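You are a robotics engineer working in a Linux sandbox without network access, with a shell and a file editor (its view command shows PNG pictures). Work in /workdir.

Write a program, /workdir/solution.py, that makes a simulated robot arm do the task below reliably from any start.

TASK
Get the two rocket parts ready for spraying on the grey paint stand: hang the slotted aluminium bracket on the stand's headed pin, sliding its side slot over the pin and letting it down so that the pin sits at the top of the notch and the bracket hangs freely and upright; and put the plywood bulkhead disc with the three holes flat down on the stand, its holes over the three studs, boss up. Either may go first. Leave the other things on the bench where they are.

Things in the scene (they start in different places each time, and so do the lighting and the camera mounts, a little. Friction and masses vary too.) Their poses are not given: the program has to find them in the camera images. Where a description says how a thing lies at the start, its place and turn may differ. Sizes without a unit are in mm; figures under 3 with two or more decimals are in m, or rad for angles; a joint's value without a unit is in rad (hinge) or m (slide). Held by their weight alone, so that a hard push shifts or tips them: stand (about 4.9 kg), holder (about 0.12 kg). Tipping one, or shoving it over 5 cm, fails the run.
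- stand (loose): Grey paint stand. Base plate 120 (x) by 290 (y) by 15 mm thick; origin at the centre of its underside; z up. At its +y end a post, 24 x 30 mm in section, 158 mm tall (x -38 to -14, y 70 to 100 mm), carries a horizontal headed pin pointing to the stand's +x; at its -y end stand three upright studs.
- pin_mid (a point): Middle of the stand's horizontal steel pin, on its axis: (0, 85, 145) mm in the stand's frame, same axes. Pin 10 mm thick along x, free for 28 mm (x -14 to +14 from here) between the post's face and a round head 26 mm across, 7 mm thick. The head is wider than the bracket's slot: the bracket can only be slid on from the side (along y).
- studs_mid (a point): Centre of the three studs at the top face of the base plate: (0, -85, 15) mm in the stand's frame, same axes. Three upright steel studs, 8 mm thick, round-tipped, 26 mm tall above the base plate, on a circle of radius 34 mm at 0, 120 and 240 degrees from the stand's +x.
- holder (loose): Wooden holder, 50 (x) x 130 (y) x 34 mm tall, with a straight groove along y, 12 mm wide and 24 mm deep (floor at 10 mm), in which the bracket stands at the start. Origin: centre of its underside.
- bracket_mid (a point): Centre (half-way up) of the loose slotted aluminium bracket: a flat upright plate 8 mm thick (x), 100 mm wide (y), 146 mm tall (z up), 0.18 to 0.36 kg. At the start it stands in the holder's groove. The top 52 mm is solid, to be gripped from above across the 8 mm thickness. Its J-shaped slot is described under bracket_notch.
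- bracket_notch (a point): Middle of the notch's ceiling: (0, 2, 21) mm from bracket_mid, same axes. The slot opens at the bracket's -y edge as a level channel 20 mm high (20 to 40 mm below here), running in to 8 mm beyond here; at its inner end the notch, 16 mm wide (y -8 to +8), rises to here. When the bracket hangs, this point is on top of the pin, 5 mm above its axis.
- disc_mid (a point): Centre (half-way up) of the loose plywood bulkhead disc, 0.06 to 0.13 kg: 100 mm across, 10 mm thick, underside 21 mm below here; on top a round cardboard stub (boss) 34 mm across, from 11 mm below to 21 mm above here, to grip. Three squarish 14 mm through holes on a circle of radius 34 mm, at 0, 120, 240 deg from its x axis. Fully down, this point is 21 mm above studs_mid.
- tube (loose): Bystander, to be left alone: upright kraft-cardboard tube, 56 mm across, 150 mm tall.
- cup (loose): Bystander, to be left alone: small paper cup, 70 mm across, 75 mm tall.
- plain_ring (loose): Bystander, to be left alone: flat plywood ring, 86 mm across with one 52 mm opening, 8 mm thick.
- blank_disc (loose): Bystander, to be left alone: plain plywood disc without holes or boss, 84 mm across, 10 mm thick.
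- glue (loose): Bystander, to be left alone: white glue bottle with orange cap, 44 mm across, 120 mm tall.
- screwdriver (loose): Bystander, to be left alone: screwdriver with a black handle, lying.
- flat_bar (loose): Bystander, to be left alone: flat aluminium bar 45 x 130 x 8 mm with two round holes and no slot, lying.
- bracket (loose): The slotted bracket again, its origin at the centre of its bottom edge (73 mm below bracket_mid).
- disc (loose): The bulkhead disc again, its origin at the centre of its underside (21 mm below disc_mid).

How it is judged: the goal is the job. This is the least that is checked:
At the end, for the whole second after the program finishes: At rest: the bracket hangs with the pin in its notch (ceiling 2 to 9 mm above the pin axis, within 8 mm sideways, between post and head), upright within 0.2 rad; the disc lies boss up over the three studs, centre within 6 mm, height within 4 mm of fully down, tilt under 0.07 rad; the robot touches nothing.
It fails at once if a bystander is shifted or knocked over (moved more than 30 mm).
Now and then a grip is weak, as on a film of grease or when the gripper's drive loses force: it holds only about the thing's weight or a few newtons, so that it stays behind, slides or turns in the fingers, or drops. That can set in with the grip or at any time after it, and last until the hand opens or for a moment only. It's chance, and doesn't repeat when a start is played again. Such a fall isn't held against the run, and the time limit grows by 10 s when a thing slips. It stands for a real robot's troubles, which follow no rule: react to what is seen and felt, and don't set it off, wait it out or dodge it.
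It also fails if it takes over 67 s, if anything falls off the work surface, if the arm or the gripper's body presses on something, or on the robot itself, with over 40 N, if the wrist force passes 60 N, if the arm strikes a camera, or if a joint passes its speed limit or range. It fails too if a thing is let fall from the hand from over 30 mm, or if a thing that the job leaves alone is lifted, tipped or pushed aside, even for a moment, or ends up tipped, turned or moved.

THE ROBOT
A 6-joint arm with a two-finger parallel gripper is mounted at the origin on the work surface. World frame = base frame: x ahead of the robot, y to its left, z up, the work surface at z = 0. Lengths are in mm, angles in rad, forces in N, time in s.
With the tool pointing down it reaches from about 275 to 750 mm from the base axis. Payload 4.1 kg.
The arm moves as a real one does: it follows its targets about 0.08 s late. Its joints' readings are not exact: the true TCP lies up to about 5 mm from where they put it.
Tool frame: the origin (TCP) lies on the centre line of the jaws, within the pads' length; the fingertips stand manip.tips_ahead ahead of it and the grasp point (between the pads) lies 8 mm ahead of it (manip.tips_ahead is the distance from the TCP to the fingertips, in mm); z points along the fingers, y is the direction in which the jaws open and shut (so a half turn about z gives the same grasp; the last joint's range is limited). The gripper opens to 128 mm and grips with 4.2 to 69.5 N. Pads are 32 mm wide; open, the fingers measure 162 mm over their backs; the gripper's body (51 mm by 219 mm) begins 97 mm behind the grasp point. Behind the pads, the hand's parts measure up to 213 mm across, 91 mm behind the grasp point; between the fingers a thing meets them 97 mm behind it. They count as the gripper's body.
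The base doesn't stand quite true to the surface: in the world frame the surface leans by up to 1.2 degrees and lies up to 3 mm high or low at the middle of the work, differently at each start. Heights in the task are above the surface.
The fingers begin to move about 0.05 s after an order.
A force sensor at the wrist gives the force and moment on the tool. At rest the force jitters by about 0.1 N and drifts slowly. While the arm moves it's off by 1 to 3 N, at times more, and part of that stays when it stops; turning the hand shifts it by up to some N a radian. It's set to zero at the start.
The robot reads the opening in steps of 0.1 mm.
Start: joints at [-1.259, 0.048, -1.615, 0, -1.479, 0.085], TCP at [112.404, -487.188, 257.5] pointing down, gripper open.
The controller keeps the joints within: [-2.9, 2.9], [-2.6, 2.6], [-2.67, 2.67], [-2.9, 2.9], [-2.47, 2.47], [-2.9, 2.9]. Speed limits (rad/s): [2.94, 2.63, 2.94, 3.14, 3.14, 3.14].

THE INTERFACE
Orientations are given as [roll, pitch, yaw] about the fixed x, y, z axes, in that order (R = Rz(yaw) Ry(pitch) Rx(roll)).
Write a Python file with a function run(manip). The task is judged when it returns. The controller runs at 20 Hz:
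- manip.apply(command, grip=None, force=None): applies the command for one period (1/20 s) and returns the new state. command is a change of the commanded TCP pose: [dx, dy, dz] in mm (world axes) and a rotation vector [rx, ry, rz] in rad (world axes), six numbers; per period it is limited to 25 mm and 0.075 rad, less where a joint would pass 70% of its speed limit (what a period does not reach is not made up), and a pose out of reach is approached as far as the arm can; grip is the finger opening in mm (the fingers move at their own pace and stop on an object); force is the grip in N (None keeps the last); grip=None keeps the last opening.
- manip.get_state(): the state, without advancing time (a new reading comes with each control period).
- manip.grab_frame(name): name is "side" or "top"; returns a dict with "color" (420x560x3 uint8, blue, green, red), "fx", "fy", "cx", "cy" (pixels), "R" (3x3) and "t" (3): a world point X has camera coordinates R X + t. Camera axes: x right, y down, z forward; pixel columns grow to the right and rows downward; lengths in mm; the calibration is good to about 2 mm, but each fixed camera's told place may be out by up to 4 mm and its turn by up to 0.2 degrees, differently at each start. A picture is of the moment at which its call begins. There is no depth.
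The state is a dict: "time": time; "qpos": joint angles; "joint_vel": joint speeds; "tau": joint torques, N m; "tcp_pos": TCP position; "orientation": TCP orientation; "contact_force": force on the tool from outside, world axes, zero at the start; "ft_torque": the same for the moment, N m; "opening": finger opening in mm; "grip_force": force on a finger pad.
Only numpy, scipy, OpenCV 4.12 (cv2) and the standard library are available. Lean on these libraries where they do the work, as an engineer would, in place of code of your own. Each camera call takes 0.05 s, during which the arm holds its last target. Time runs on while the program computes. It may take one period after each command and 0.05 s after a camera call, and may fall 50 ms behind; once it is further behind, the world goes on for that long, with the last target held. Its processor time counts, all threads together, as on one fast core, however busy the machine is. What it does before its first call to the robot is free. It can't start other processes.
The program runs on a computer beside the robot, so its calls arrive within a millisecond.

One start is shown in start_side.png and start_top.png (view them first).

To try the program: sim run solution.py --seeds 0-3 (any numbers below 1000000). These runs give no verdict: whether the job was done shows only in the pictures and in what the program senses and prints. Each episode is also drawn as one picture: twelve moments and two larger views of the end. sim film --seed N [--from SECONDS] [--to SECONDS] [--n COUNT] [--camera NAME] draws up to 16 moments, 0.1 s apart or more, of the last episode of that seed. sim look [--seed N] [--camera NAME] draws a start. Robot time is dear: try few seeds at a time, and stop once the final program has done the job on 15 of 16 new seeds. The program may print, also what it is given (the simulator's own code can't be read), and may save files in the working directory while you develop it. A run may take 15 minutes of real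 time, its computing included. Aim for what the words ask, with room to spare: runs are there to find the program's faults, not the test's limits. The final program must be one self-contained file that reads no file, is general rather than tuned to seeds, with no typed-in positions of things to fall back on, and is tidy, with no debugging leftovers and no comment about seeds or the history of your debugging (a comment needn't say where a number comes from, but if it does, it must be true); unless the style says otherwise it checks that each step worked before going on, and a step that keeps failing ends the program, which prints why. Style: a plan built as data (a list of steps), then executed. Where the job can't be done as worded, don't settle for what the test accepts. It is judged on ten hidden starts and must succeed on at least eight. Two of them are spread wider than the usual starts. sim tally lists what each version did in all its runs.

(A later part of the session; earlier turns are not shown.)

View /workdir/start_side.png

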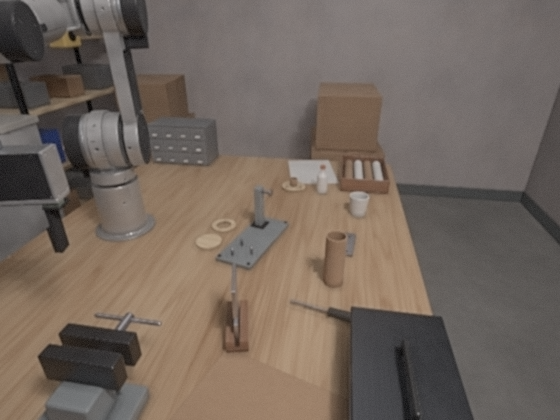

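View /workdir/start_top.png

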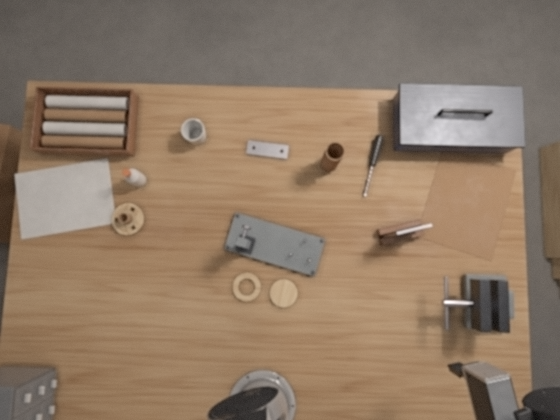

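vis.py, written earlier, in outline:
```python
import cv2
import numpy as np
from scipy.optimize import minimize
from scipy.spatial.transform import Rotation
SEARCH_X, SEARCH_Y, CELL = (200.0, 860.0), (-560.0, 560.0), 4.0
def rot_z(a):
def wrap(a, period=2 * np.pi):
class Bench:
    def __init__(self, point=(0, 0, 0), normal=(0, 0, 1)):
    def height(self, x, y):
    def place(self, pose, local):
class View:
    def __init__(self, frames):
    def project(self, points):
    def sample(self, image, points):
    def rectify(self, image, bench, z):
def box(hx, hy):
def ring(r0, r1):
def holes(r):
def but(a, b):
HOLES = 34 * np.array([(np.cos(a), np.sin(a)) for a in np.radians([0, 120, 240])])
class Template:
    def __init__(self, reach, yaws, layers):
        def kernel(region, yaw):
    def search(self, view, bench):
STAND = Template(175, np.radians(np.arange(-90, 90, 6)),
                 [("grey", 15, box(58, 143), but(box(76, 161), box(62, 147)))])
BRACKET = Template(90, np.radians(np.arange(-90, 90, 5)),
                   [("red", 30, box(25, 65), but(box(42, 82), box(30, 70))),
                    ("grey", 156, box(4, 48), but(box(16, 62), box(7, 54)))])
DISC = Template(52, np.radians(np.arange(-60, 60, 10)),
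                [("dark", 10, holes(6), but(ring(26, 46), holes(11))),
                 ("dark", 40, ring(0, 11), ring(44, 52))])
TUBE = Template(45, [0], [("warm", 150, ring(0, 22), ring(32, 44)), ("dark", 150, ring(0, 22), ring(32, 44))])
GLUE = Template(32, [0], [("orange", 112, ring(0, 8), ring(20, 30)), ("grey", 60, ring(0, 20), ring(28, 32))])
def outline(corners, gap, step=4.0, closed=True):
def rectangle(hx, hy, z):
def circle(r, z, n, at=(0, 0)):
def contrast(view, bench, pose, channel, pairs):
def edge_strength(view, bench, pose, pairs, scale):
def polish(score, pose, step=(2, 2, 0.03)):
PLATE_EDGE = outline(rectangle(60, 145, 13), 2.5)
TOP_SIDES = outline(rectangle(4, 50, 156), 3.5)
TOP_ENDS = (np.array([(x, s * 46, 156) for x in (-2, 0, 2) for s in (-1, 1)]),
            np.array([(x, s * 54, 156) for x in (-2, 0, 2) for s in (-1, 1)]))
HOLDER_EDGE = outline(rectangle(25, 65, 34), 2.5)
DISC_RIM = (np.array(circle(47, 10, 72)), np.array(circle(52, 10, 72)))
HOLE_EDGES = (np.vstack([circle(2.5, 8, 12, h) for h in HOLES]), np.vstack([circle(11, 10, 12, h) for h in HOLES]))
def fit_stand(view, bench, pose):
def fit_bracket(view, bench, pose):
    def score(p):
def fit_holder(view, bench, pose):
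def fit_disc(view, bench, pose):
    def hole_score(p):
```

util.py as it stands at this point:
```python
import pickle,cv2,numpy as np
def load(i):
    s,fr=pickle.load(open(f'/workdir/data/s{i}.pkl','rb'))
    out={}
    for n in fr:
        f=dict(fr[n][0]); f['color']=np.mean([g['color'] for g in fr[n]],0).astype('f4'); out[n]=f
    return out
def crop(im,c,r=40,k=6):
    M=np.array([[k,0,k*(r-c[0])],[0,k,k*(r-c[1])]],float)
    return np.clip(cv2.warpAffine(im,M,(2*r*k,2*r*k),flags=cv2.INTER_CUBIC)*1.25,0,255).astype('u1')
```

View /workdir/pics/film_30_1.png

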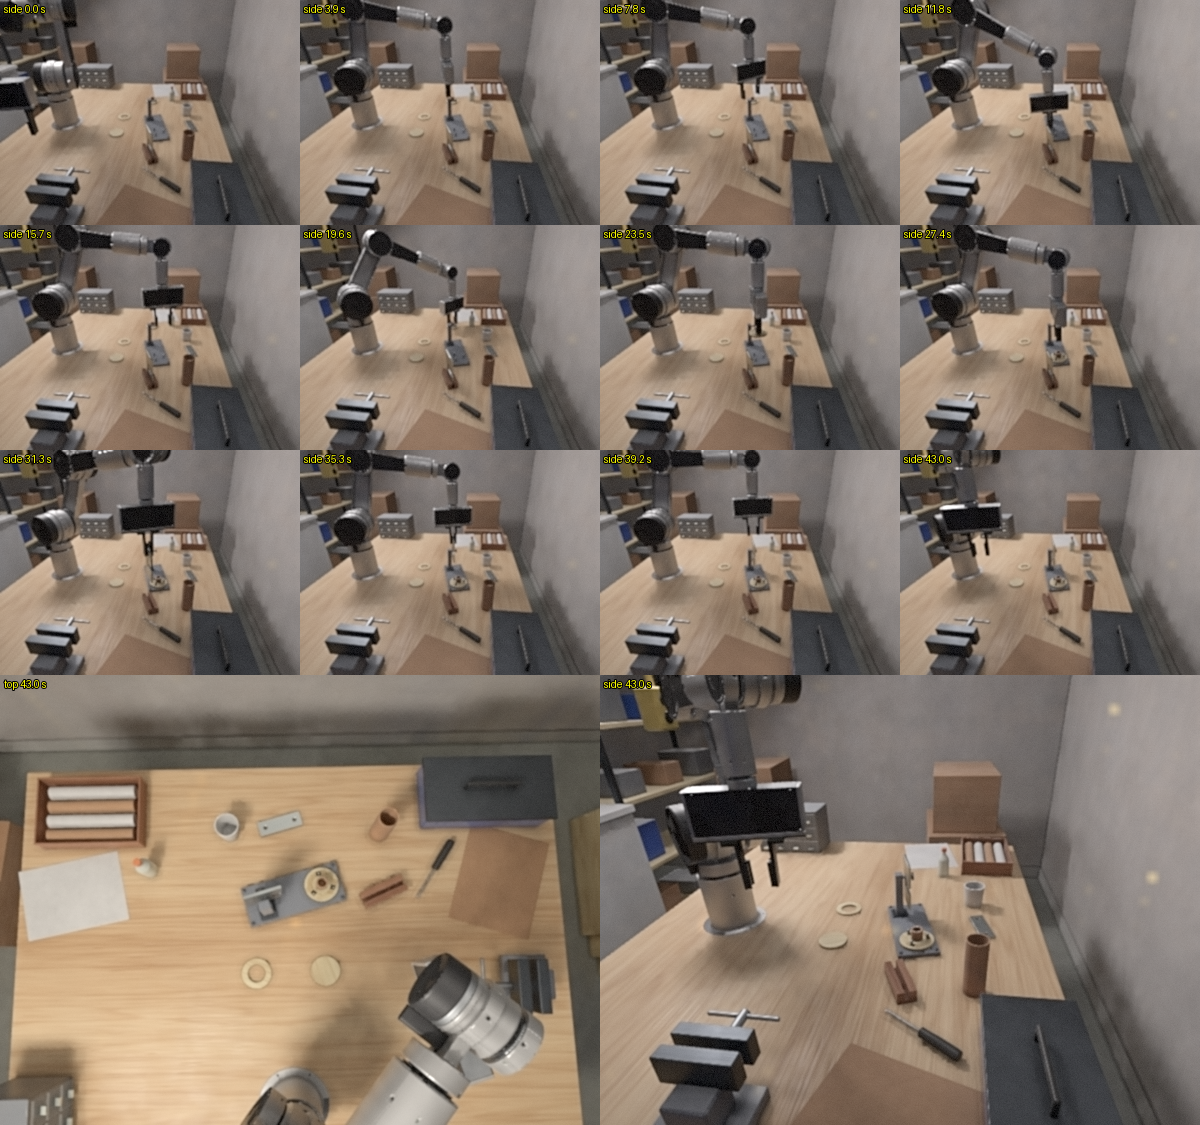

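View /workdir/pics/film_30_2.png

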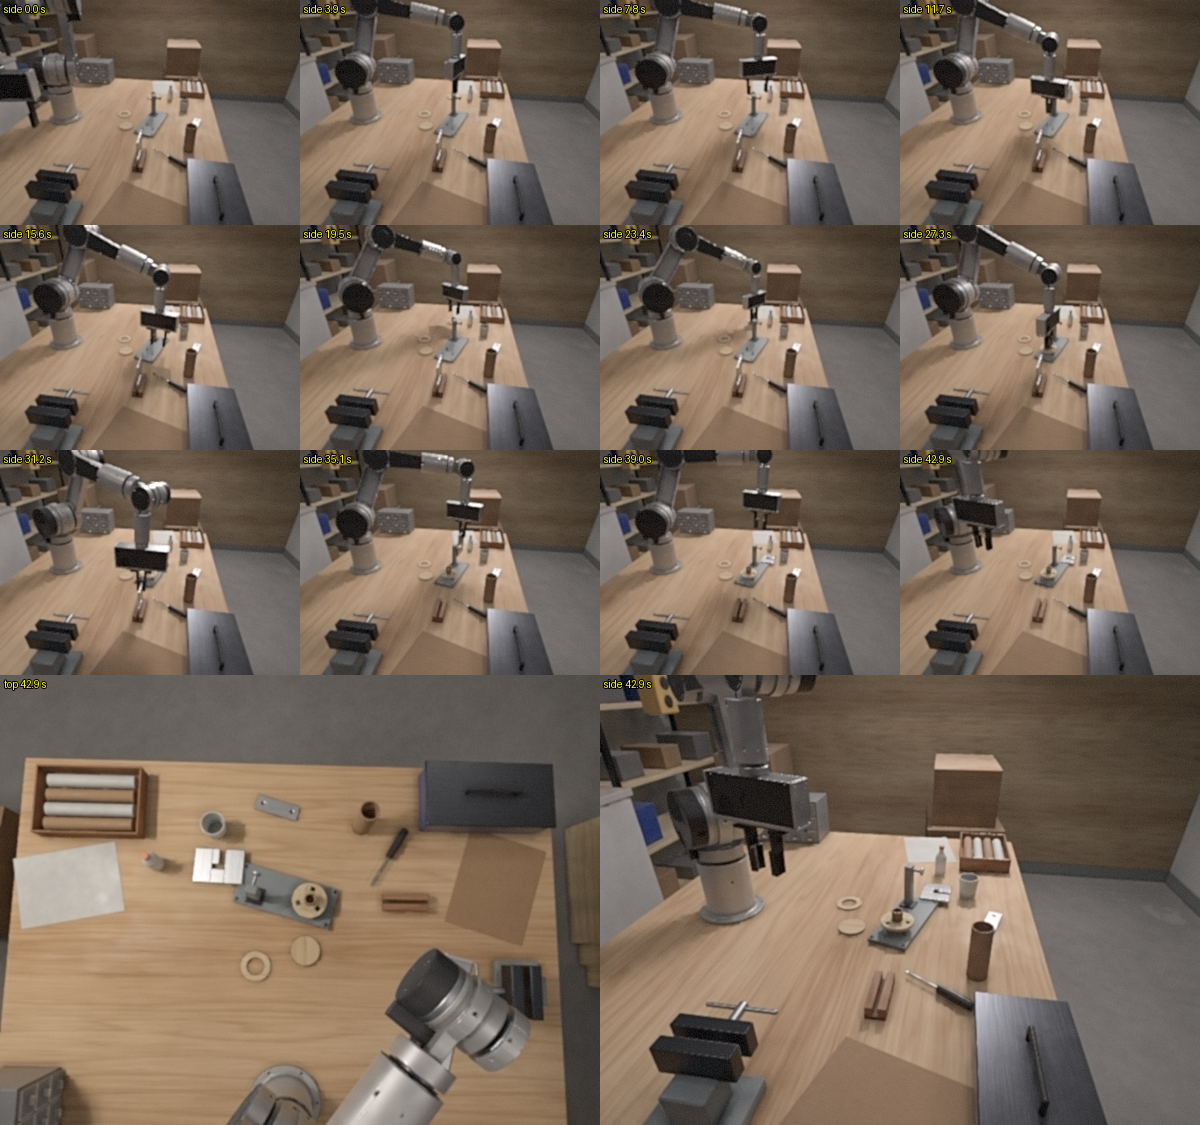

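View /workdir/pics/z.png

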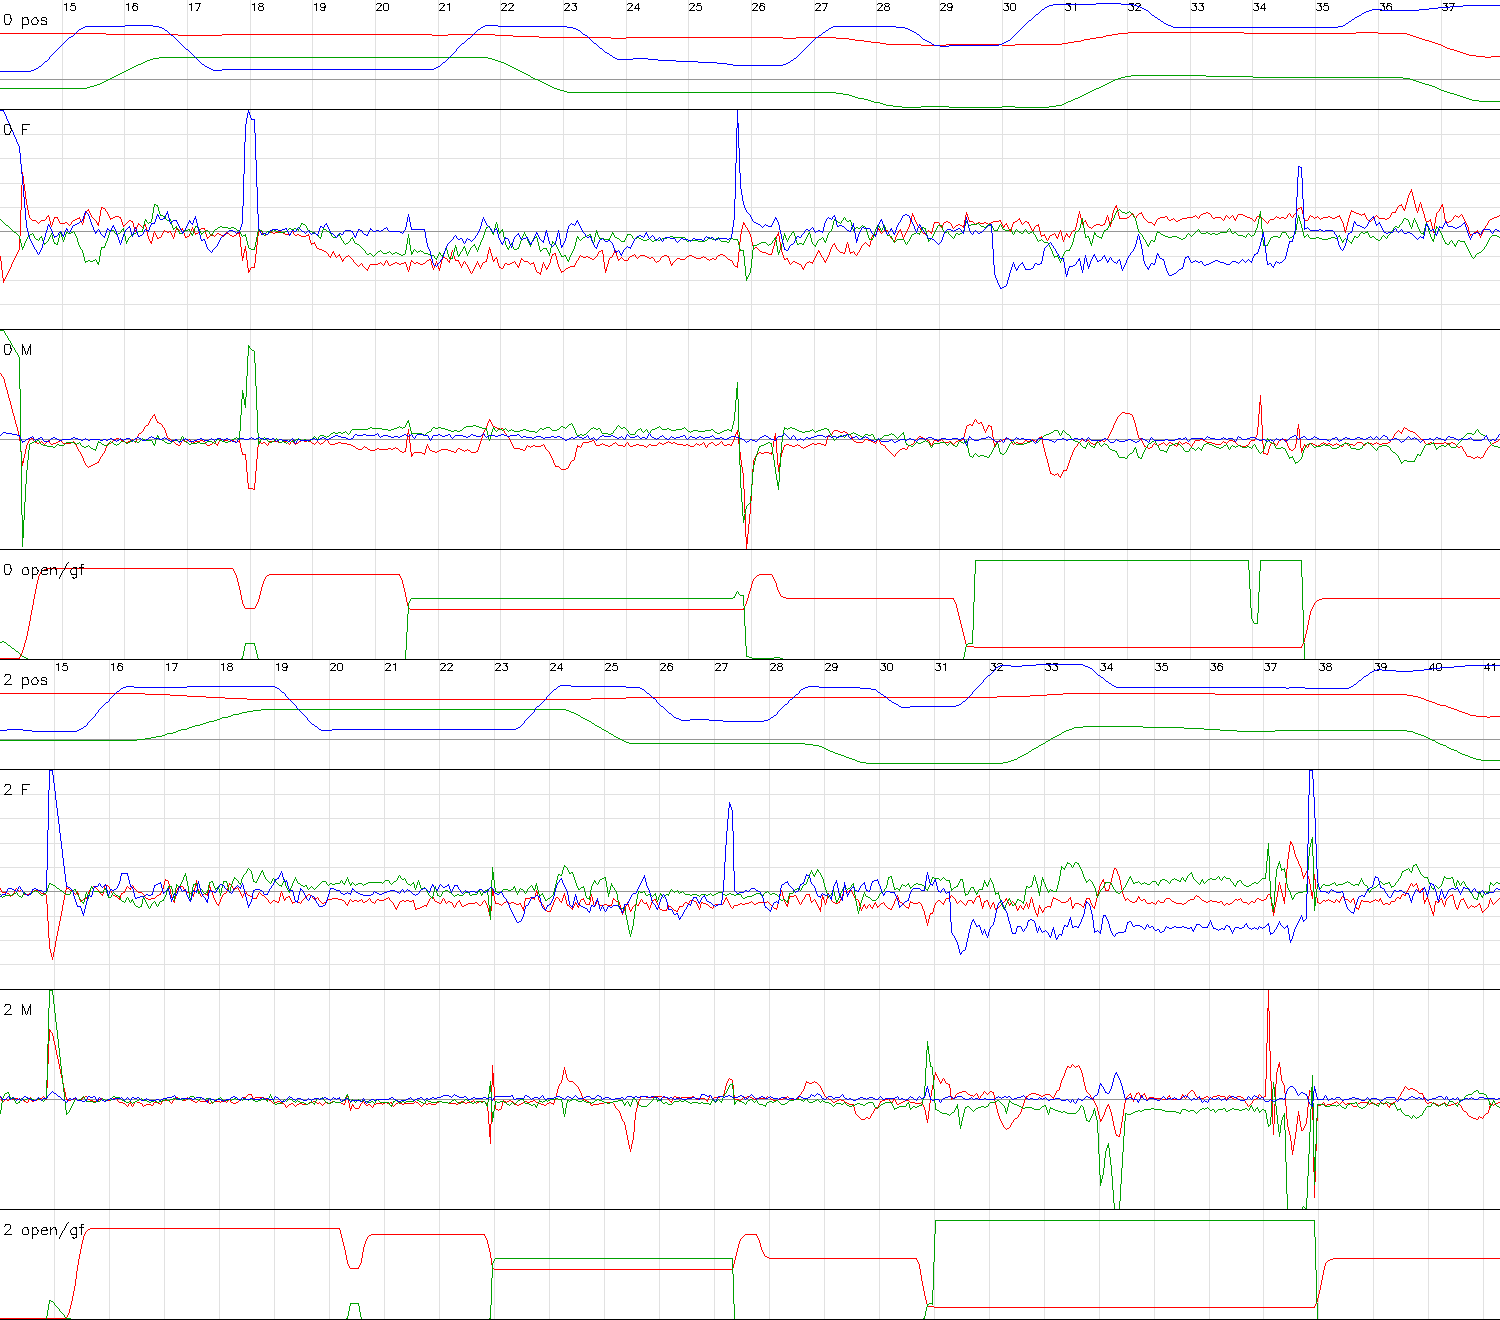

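```bash
cd /workdir; cat > tr.py <<'E'
import pickle,sys,numpy as np
np.set_printoptions(precision=2,suppress=True,linewidth=200,floatmode='fixed',sign=' ')
seed,t0,t1=sys.argv[1],float(sys.argv[2]),float(sys.argv[3]); k=int(sys.argv[4]) if len(sys.argv)>4 else 1
log,_=pickle.load(open(f'logs/s{seed}.pkl','rb')); c=log[0][3]['tcp_pos'].copy()
for i,(d,g,f,s) in enumerate(log):
    c=c+d[:3]
    if t0<=s['time']<=t1 and i%k==0: print('%.2f'%s['time'],s['tcp_pos'].round(1),s['tcp_pos']-c,s['contact_force'],s['ft_torque'],'%.1f %.1f'%(s['opening'],s['grip_force']),s['qpos'] if k>1 else '')
E
python3 tr.py 0 33.8 34.4; python3 tr.py 2 15 27 12; sim film --seed 0 --from 33.8 --to 35.5 --n 8
```

```text
33.83 [ 622.60   33.70  209.50] [ 0.32  1.21 -0.02] [ 1.44 -0.30 -2.31] [-0.05 -0.06 -0.00] 7.8 65.0 
33.88 [ 622.40   32.80  209.50] [ 0.32  1.21 -0.00] [ 1.22 -0.45 -2.54] [-0.05 -0.05  0.00] 7.8 65.0 
33.92 [ 622.10   31.90  209.50] [ 0.34  1.21  0.01] [ 1.17 -0.17 -2.26] [-0.04 -0.05  0.01] 7.8 65.0 
33.98 [ 621.90   31.10  209.50] [ 0.48  1.68  0.03] [ 1.12 -0.41 -2.57] [-0.00 -0.06  0.01] 7.9 27.6 
34.02 [ 621.60   30.00  209.50] [ 0.76  2.44  0.04] [ 0.87 -0.25 -1.90] [-0.01 -0.04  0.01] 7.9 23.6 
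34.08 [ 621.30   28.60  209.50] [ 1.06  3.17  0.03] [ 1.28  0.40 -1.81] [ 0.04 -0.07  0.00] 7.9 23.1 
34.12 [ 620.70   26.70  209.40] [ 1.12  3.40 -0.02] [ 1.13  1.62 -1.08] [ 0.32 -0.10 -0.01] 7.8 65.0 
34.17 [ 620.00   24.50  209.50] [-0.60 -2.18 -0.01] [ 0.98 -1.10 -0.04] [-0.10 -0.08 -0.00] 7.8 65.0 
34.23 [ 619.70   23.90  209.70] [-0.94 -2.94  0.19] [ 0.71 -1.16 -2.67] [-0.11  0.01 -0.02] 7.8 65.0 
34.27 [ 620.10   24.80  209.90] [-0.88 -2.89  0.40] [ 1.04 -0.57 -2.62] [-0.04 -0.02 -0.00] 7.8 65.0 
34.33 [ 620.60   25.90  210.10] [-0.60 -2.64  0.58] [ 1.00 -0.42 -2.92] [-0.02 -0.03 -0.02] 7.8 65.0 
34.38 [ 621.30   27.20  210.10] [-0.22 -2.18  0.62] [ 1.28 -0.44 -2.42] [-0.04 -0.06  0.01] 7.8 65.0 
15.78 [616.00 -20.50 106.50] [  0.53  -0.46 -14.81] [ 0.20  0.02  0.45] [-0.01 -0.01 -0.02] 60.0 0.0 [ 0.04  0.45 -1.46 -0.00 -1.23  1.86]
16.38 [616.70 -17.20 213.30] [ 2.50 -3.85  3.03] [ 0.20 -0.88  0.42] [-0.02 -0.02 -0.00] 60.0 0.0 [ 0.04  0.38 -1.32 -0.00 -1.43  1.84]
16.98 [ 599.90   52.90  209.70] [  1.06 -15.33  -1.55] [ 0.32 -0.71 -0.12] [-0.01 -0.01  0.01] 60.0 0.0 [ 0.16  0.34 -1.37 -0.00 -1.42  1.49]
17.57 [ 576.10  179.60  211.90] [  1.33 -16.57  -0.93] [ 0.92  0.64 -0.09] [-0.02 -0.00  0.01] 60.0 0.0 [ 0.37  0.34 -1.38  0.00 -1.42  0.86]
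18.18 [ 552.20  307.50  213.40] [  1.30 -16.13  -1.03] [ 0.65 -0.06  0.05] [-0.00  0.00 -0.00] 60.0 0.0 [ 0.57  0.42 -1.27  0.01 -1.44  0.21]
18.77 [ 536.40  394.60  213.70] [-0.54 -4.28 -1.64] [-0.29  1.76  0.04] [ 0.02 -0.00  0.01] 60.0 0.0 [ 0.69  0.52 -1.13  0.01 -1.49 -0.24]
19.38 [ 534.80  402.50  134.60] [-0.96 -2.34 16.81] [-0.78  1.15 -0.80] [-0.05 -0.02 -0.01] 60.0 0.0 [ 0.70  0.57 -1.23  0.01 -1.34 -0.28]
19.98 [ 534.50  404.00   35.70] [-1.14 -1.82 -1.74] [-0.64  0.47 -0.29] [-0.03 -0.03  0.00] 60.0 0.0 [ 0.70  0.66 -1.31  0.01 -1.17 -0.28]
20.57 [ 536.70  406.20   40.40] [ 1.11  0.40  2.92] [-0.61  0.68 -0.27] [-0.03 -0.02 -0.01] 38.2 0.0 [ 0.70  0.66 -1.31  0.01 -1.17 -0.28]
21.18 [ 536.60  406.10   39.90] [ 0.96  0.27  2.46] [-0.98  0.78  0.12] [-0.05 -0.01  0.01] 56.0 0.0 [ 0.70  0.66 -1.31  0.01 -1.17 -0.32]
21.77 [ 536.20  406.00   39.20] [ 0.59  0.21  1.68] [-1.19  0.15  0.15] [-0.04 -0.00  0.01] 56.0 0.0 [ 0.70  0.66 -1.31  0.01 -1.17 -1.01]
22.38 [ 536.30  406.20   39.00] [ 0.64  0.36  1.55] [-0.71 -0.35  0.19] [-0.02 -0.03  0.01] 56.0 0.0 [ 0.70  0.66 -1.31  0.01 -1.17 -1.77]
22.98 [ 535.60  405.60   38.00] [-0.05 -0.23  0.52] [ 0.25  2.00  0.28] [ 0.25 -0.16 -0.01] 33.4 36.1 [ 0.70  0.66 -1.31  0.01 -1.17 -1.85]
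23.57 [ 534.30  404.30   74.60] [ -1.27  -1.51 -18.57] [-0.55 -0.13 -1.25] [-0.02 -0.03  0.03] 33.0 40.0 [ 0.70  0.62 -1.28  0.01 -1.24 -1.85]
24.18 [ 537.60  404.90  211.60] [ 1.50  8.02 -1.36] [-0.58  1.43  0.78] [ 0.09 -0.00  0.02] 33.0 40.0 [ 0.70  0.53 -1.12  0.01 -1.48 -1.86]
24.77 [ 542.60  219.10  214.00] [-3.97 29.33  1.12] [-0.25  0.37 -1.18] [-0.04 -0.03  0.01] 33.0 40.0 [ 0.45  0.30 -1.42  0.01 -1.42 -2.24]
25.38 [555.10 -29.80 211.00] [-3.52 18.34  1.04] [-1.55 -1.21 -1.03] [-0.17 -0.04 -0.00] 33.0 40.0 [ 0.01  0.22 -1.52  0.01 -1.41 -2.84]
25.98 [559.10 -60.20 148.00] [-0.88 17.76 14.58] [-0.96 -0.85 -1.45] [ 0.02 -0.02  0.02] 33.0 40.0 [-0.03  0.28 -1.59 -0.01 -1.28 -2.89]
26.57 [560.40 -60.50  79.00] [  0.51  16.83   0.41] [-0.70 -0.35 -1.10] [ 0.01 -0.03  0.01] 33.0 40.0 [-0.03  0.35 -1.65 -0.01 -1.14 -2.89]
picture: /workdir/pics/part_0_0.png
```

```bash
cd /workdir; cat > tv2.py <<'E'
import pickle,time,sys
from vis import *
from util import crop
np.set_printoptions(precision=3,suppress=True,linewidth=200)
B=Bench(); tiles=[]
def tile(v,pose,polys,r,k,z):
    c=v.project(B.place(pose,(0,0,z))); im=crop(v.bgr/1.2,c,r,k)
    for ps,pl,col in polys:
        for uv in (v.project(B.place(ps,pl))-c+r)*k: cv2.circle(im,tuple(np.int32(uv)),2,col,-1)
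    return im
def strip(y0,y1,z,w):
    ys=np.linspace(y0,y1,14)
    return [np.array([(x,y,z) for y in ys]) for x in (0,-w,w)]
def ridge(v,p,st):
    out=0
    c,a,b=[v.sample(v.channels['light']+.5*v.channels['grey'],B.place(p,s)) for s in st]
    return np.clip(np.minimum(c-a,c-b),-.1,.4).mean()
FOOT=np.array([(x,y,15) for x in np.linspace(-48,-4,12) for y in np.linspace(60,110,12)])
for i in range(24):
    s,fr=pickle.load(open(f'data/s{i}.pkl','rb'))
    v=View(fr['top']); sv=View(fr['side'])
    st=fit_stand(v,B,STAND.search(v,B)[0]); br=fit_bracket(v,B,BRACKET.search(v,B)[0])
    fl=np.array([0,0,np.pi])
    foot=[np.std(v.sample(v.channels['light'],B.place(p,FOOT))) for p in (st,st+fl)]
    ev=[[max(ridge(w,p+[dx*np.cos(p[2]),dx*np.sin(p[2]),0],strip(-46,-14,64,9)) for dx in dxs) for p in (br,br+fl)] for w,dxs in ((v,(-2,0,2)),(sv,range(-8,9,2)))]
    print(i,np.array(foot),np.ravel(ev))
    if i in (22,9,8,6,5,7,10,23):
        pl=[(br,rectangle(4,50,156),(0,255,0)),(br,[(0,-50,64),(0,10,64)],(0,0,255)),(br,rectangle(25,65,34),(255,0,0))]
        tiles.append(np.hstack([tile(v,br,pl,32,6,90),tile(sv,br,pl,48,4,90)]))
cv2.imwrite('pics/z.png',np.vstack([np.hstack(tiles[i:i+2]) for i in range(0,8,2)]))
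E
python3 tv2.py
```

View /workdir/pics/z.png

```text
0 [0.344 0.043] [ 0.4    0.332  0.4   -0.013]
1 [0.276 0.036] [ 0.4    0.256  0.4   -0.023]
2 [0.364 0.039] [-0.1   -0.083  0.4    0.092]
3 [0.357 0.073] [-0.1   -0.093  0.018 -0.017]
4 [0.301 0.044] [-0.009 -0.084  0.146  0.045]
5 [0.346 0.045] [ 0.154 -0.086  0.204  0.011]
6 [0.206 0.061] [ 0.391  0.4    0.049 -0.059]
7 [0.282 0.069] [-0.1   -0.05   0.4   -0.034]
8 [0.321 0.037] [ 0.108 -0.096  0.011  0.016]
9 [0.338 0.038] [-0.044 -0.004 -0.002  0.138]
10 [0.243 0.03 ] [0.4   0.356 0.036 0.038]
11 [0.238 0.038] [ 0.12   0.152  0.023 -0.043]
12 [0.28 0.05] [-0.1   -0.1    0.354  0.004]
13 [0.172 0.05 ] [ 0.389 -0.08   0.4   -0.01 ]
14 [0.39 0.05] [ 0.012 -0.1    0.003  0.011]
15 [0.191 0.045] [0.19  0.4   0.043 0.061]
16 [0.282 0.043] [0.4   0.318 0.4   0.028]
17 [0.243 0.026] [ 0.377  0.4    0.28  -0.026]
18 [0.246 0.056] [ 0.34   0.4   -0.016 -0.049]
19 [0.235 0.034] [ 0.309  0.4    0.11  -0.04 ]
20 [0.267 0.045] [0.391 0.252 0.166 0.074]
21 [0.241 0.041] [ 0.223  0.4   -0.013 -0.017]
22 [0.326 0.041] [ 0.4   -0.02  -0.085 -0.042]
23 [0.262 0.05 ] [ 0.4   -0.084  0.4    0.078]
```

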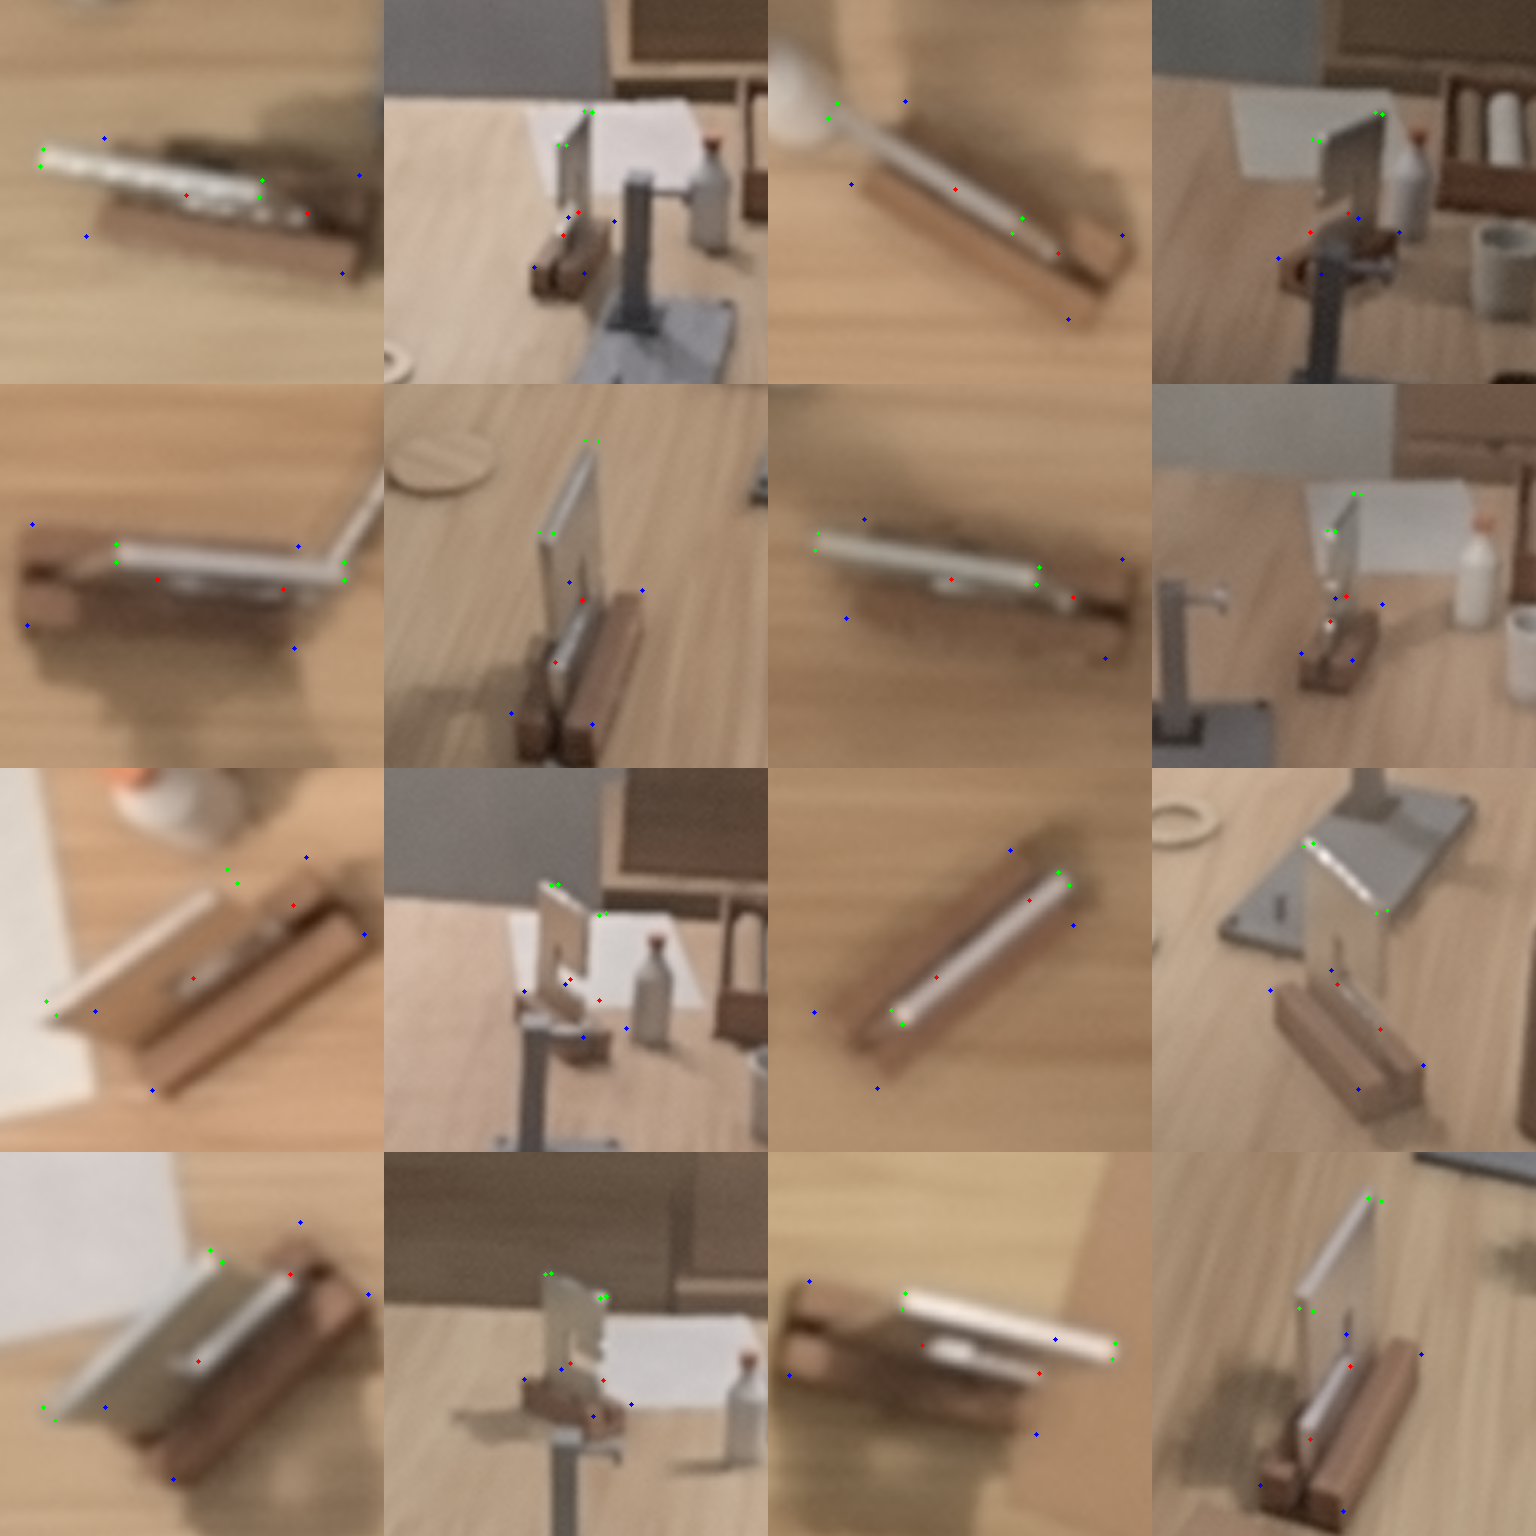

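```bash
cd /workdir; cat > tv3.py <<'E'
import pickle,time,sys
from vis import *
from util import crop
np.set_printoptions(precision=2,suppress=True,linewidth=200)
B=Bench(); tiles=[]
def tile(v,pose,polys,r,k,z):
    c=v.project(B.place(pose,(0,0,z))); im=crop(v.bgr/1.2,c,r,k)
    for ps,pl,col in polys:
        for uv in (v.project(B.place(ps,pl))-c+r)*k: cv2.circle(im,tuple(np.int32(uv)),1,col,-1)
    return im
YS=np.linspace(-47,47,25)
STRIP=np.array([[(x,y,156) for y in YS] for x in (-1.5,1.5,-7.5,7.5)])
ENDS=np.array([[(x,s*y,156) for s in(-1,1) for x in (-1.5,1.5)] for y in (46.5,53.5)])
def fit2(v,pose):
    im=v.channels['light']+0.6*v.channels['grey']
    def score(p):
        a,b,c,d=v.sample(im,B.place(p,STRIP)).reshape(4,-1)
        i,o=v.sample(im,B.place(p,ENDS)).reshape(2,-1)
        f=lambda x:np.tanh(np.maximum(x,0)/.8).mean()
        return f(a-c)+f(b-d)+.6*f(i-o)
    starts=[pose+[*(rot_z(pose[2])@[0,y,0])[:2],0] for y in(-5,5)]
    return max((polish(score,s) for s in starts),key=score)
CUP = Template(55, [0], [("grey", 75, ring(0, 33), ring(44, 55)),("light",75,ring(28,35),ring(0,20))])
CUP = Template(55, [0], [("grey", 65, ring(22, 33), ring(44, 55))])
for i in range(24):
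    s,fr=pickle.load(open(f'data/s{i}.pkl','rb'))
    v=View(fr['top']); c=BRACKET.search(v,B)[0]
    br=fit_bracket(v,B,c); b2=fit2(v,c)
    cup=CUP.search(v,B)
    print(i,rot_z(-br[2])@(b2-br),cup[0],round(cup[1],2),v.project(B.place(cup[0],(0,0,65))),TUBE.search(v,B)[0])
    tiles.append(tile(v,br,[(br,rectangle(4,50,156),(0,0,255)),(b2,rectangle(4,50,156),(0,255,0))],26,5,156))
cv2.imwrite('pics/z.png',np.vstack([np.hstack(tiles[i:i+6]) for i in range(0,24,6)]))
E
python3 tv3.py
```

View /workdir/pics/z.png

```text
0 [-0.23  0.18  0.  ] [788. 180.   0.] 0.69 [204.52 136.4 ] [ 728. -196.    0.]
1 [-0.16  0.44  0.  ] [780. 184.   0.] 0.64 [207.57 140.7 ] [ 768. -256.    0.]
2 [0.   0.75 0.  ] [780. 220.   0.] 0.61 [194.07 138.97] [ 800. -212.    0.]
3 [-0.06  0.14  0.  ] [752. 192.   0.] 0.62 [212.99 140.13] [ 728. -224.    0.]
4 [-0.19  0.43 -0.  ] [748. 200.   0.] 0.69 [207.3  151.08] [ 772. -216.    0.]
5 [-0.52  0.07 -0.01] [800. 204.   0.] 0.58 [197.23 129.92] [ 756. -236.    0.]
6 [-0.15 -0.77  0.01] [808. 212.   0.] 0.5 [195.15 129.69] [ 800. -196.    0.]
7 [-0.2   0.37 -0.  ] [728. 236.   0.] 0.67 [196.71 152.96] [ 772. -264.    0.]
8 [-0.12 -0.23 -0.  ] [772. 224.   0.] 0.61 [189.86 137.55] [ 784. -204.    0.]
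9 [0.   1.75 0.  ] [812. 228.   0.] 0.61 [190.69 133.53] [ 780. -212.    0.]
10 [-0.08  0.1   0.  ] [764. 216.   0.] 0.53 [194.4  134.48] [ 716. -244.    0.]
11 [ 0.02 -0.25  0.01] [756. 172.   0.] 0.59 [216.35 147.42] [ 796. -208.    0.]
12 [ 0.08  0.32 -0.  ] [724. 188.   0.] 0.66 [203.73 156.  ] [ 792. -236.    0.]
13 [-0.22 -0.   -0.  ] [780. 204.   0.] 0.54 [201.1  138.14] [ 764. -204.    0.]
14 [ 0.19 -0.08  0.  ] [776. 176.   0.] 0.68 [209.47 129.94] [ 804. -240.    0.]
15 [ 0.16 -0.28  0.  ] [840. 252.   0.] 0.46 [193.   114.78] [ 752. -236.    0.]
16 [ 0.23 -0.14 -0.  ] [760. 156.   0.] 0.66 [219.77 150.83] [ 772. -196.    0.]
17 [-0.06  0.14  0.  ] [800. 228.   0.] 0.63 [200.6  125.71] [ 740. -204.    0.]
18 [ 0.05  0.05 -0.  ] [804. 160.   0.] 0.63 [223.12 122.89] [ 764. -200.    0.]
19 [-0.01 -0.45  0.  ] [756. 228.   0.] 0.61 [189.95 149.13] [ 788. -212.    0.]
20 [-0.2  -0.26 -0.  ] [792. 212.   0.] 0.72 [191.91 129.53] [ 800. -236.    0.]
21 [-0.05 -0.86 -0.  ] [748. 224.   0.] 0.43 [186.68 154.03] [ 760. -180.    0.]
22 [ 0.09  0.01 -0.  ] [ 560. -144.    0.] 0.48 [322.78 209.97] [ 780. -208.    0.]
23 [ 0.18 -0.1   0.  ] [808. 204.   0.] 0.55 [202.74 122.86] [ 756. -256.    0.]
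```

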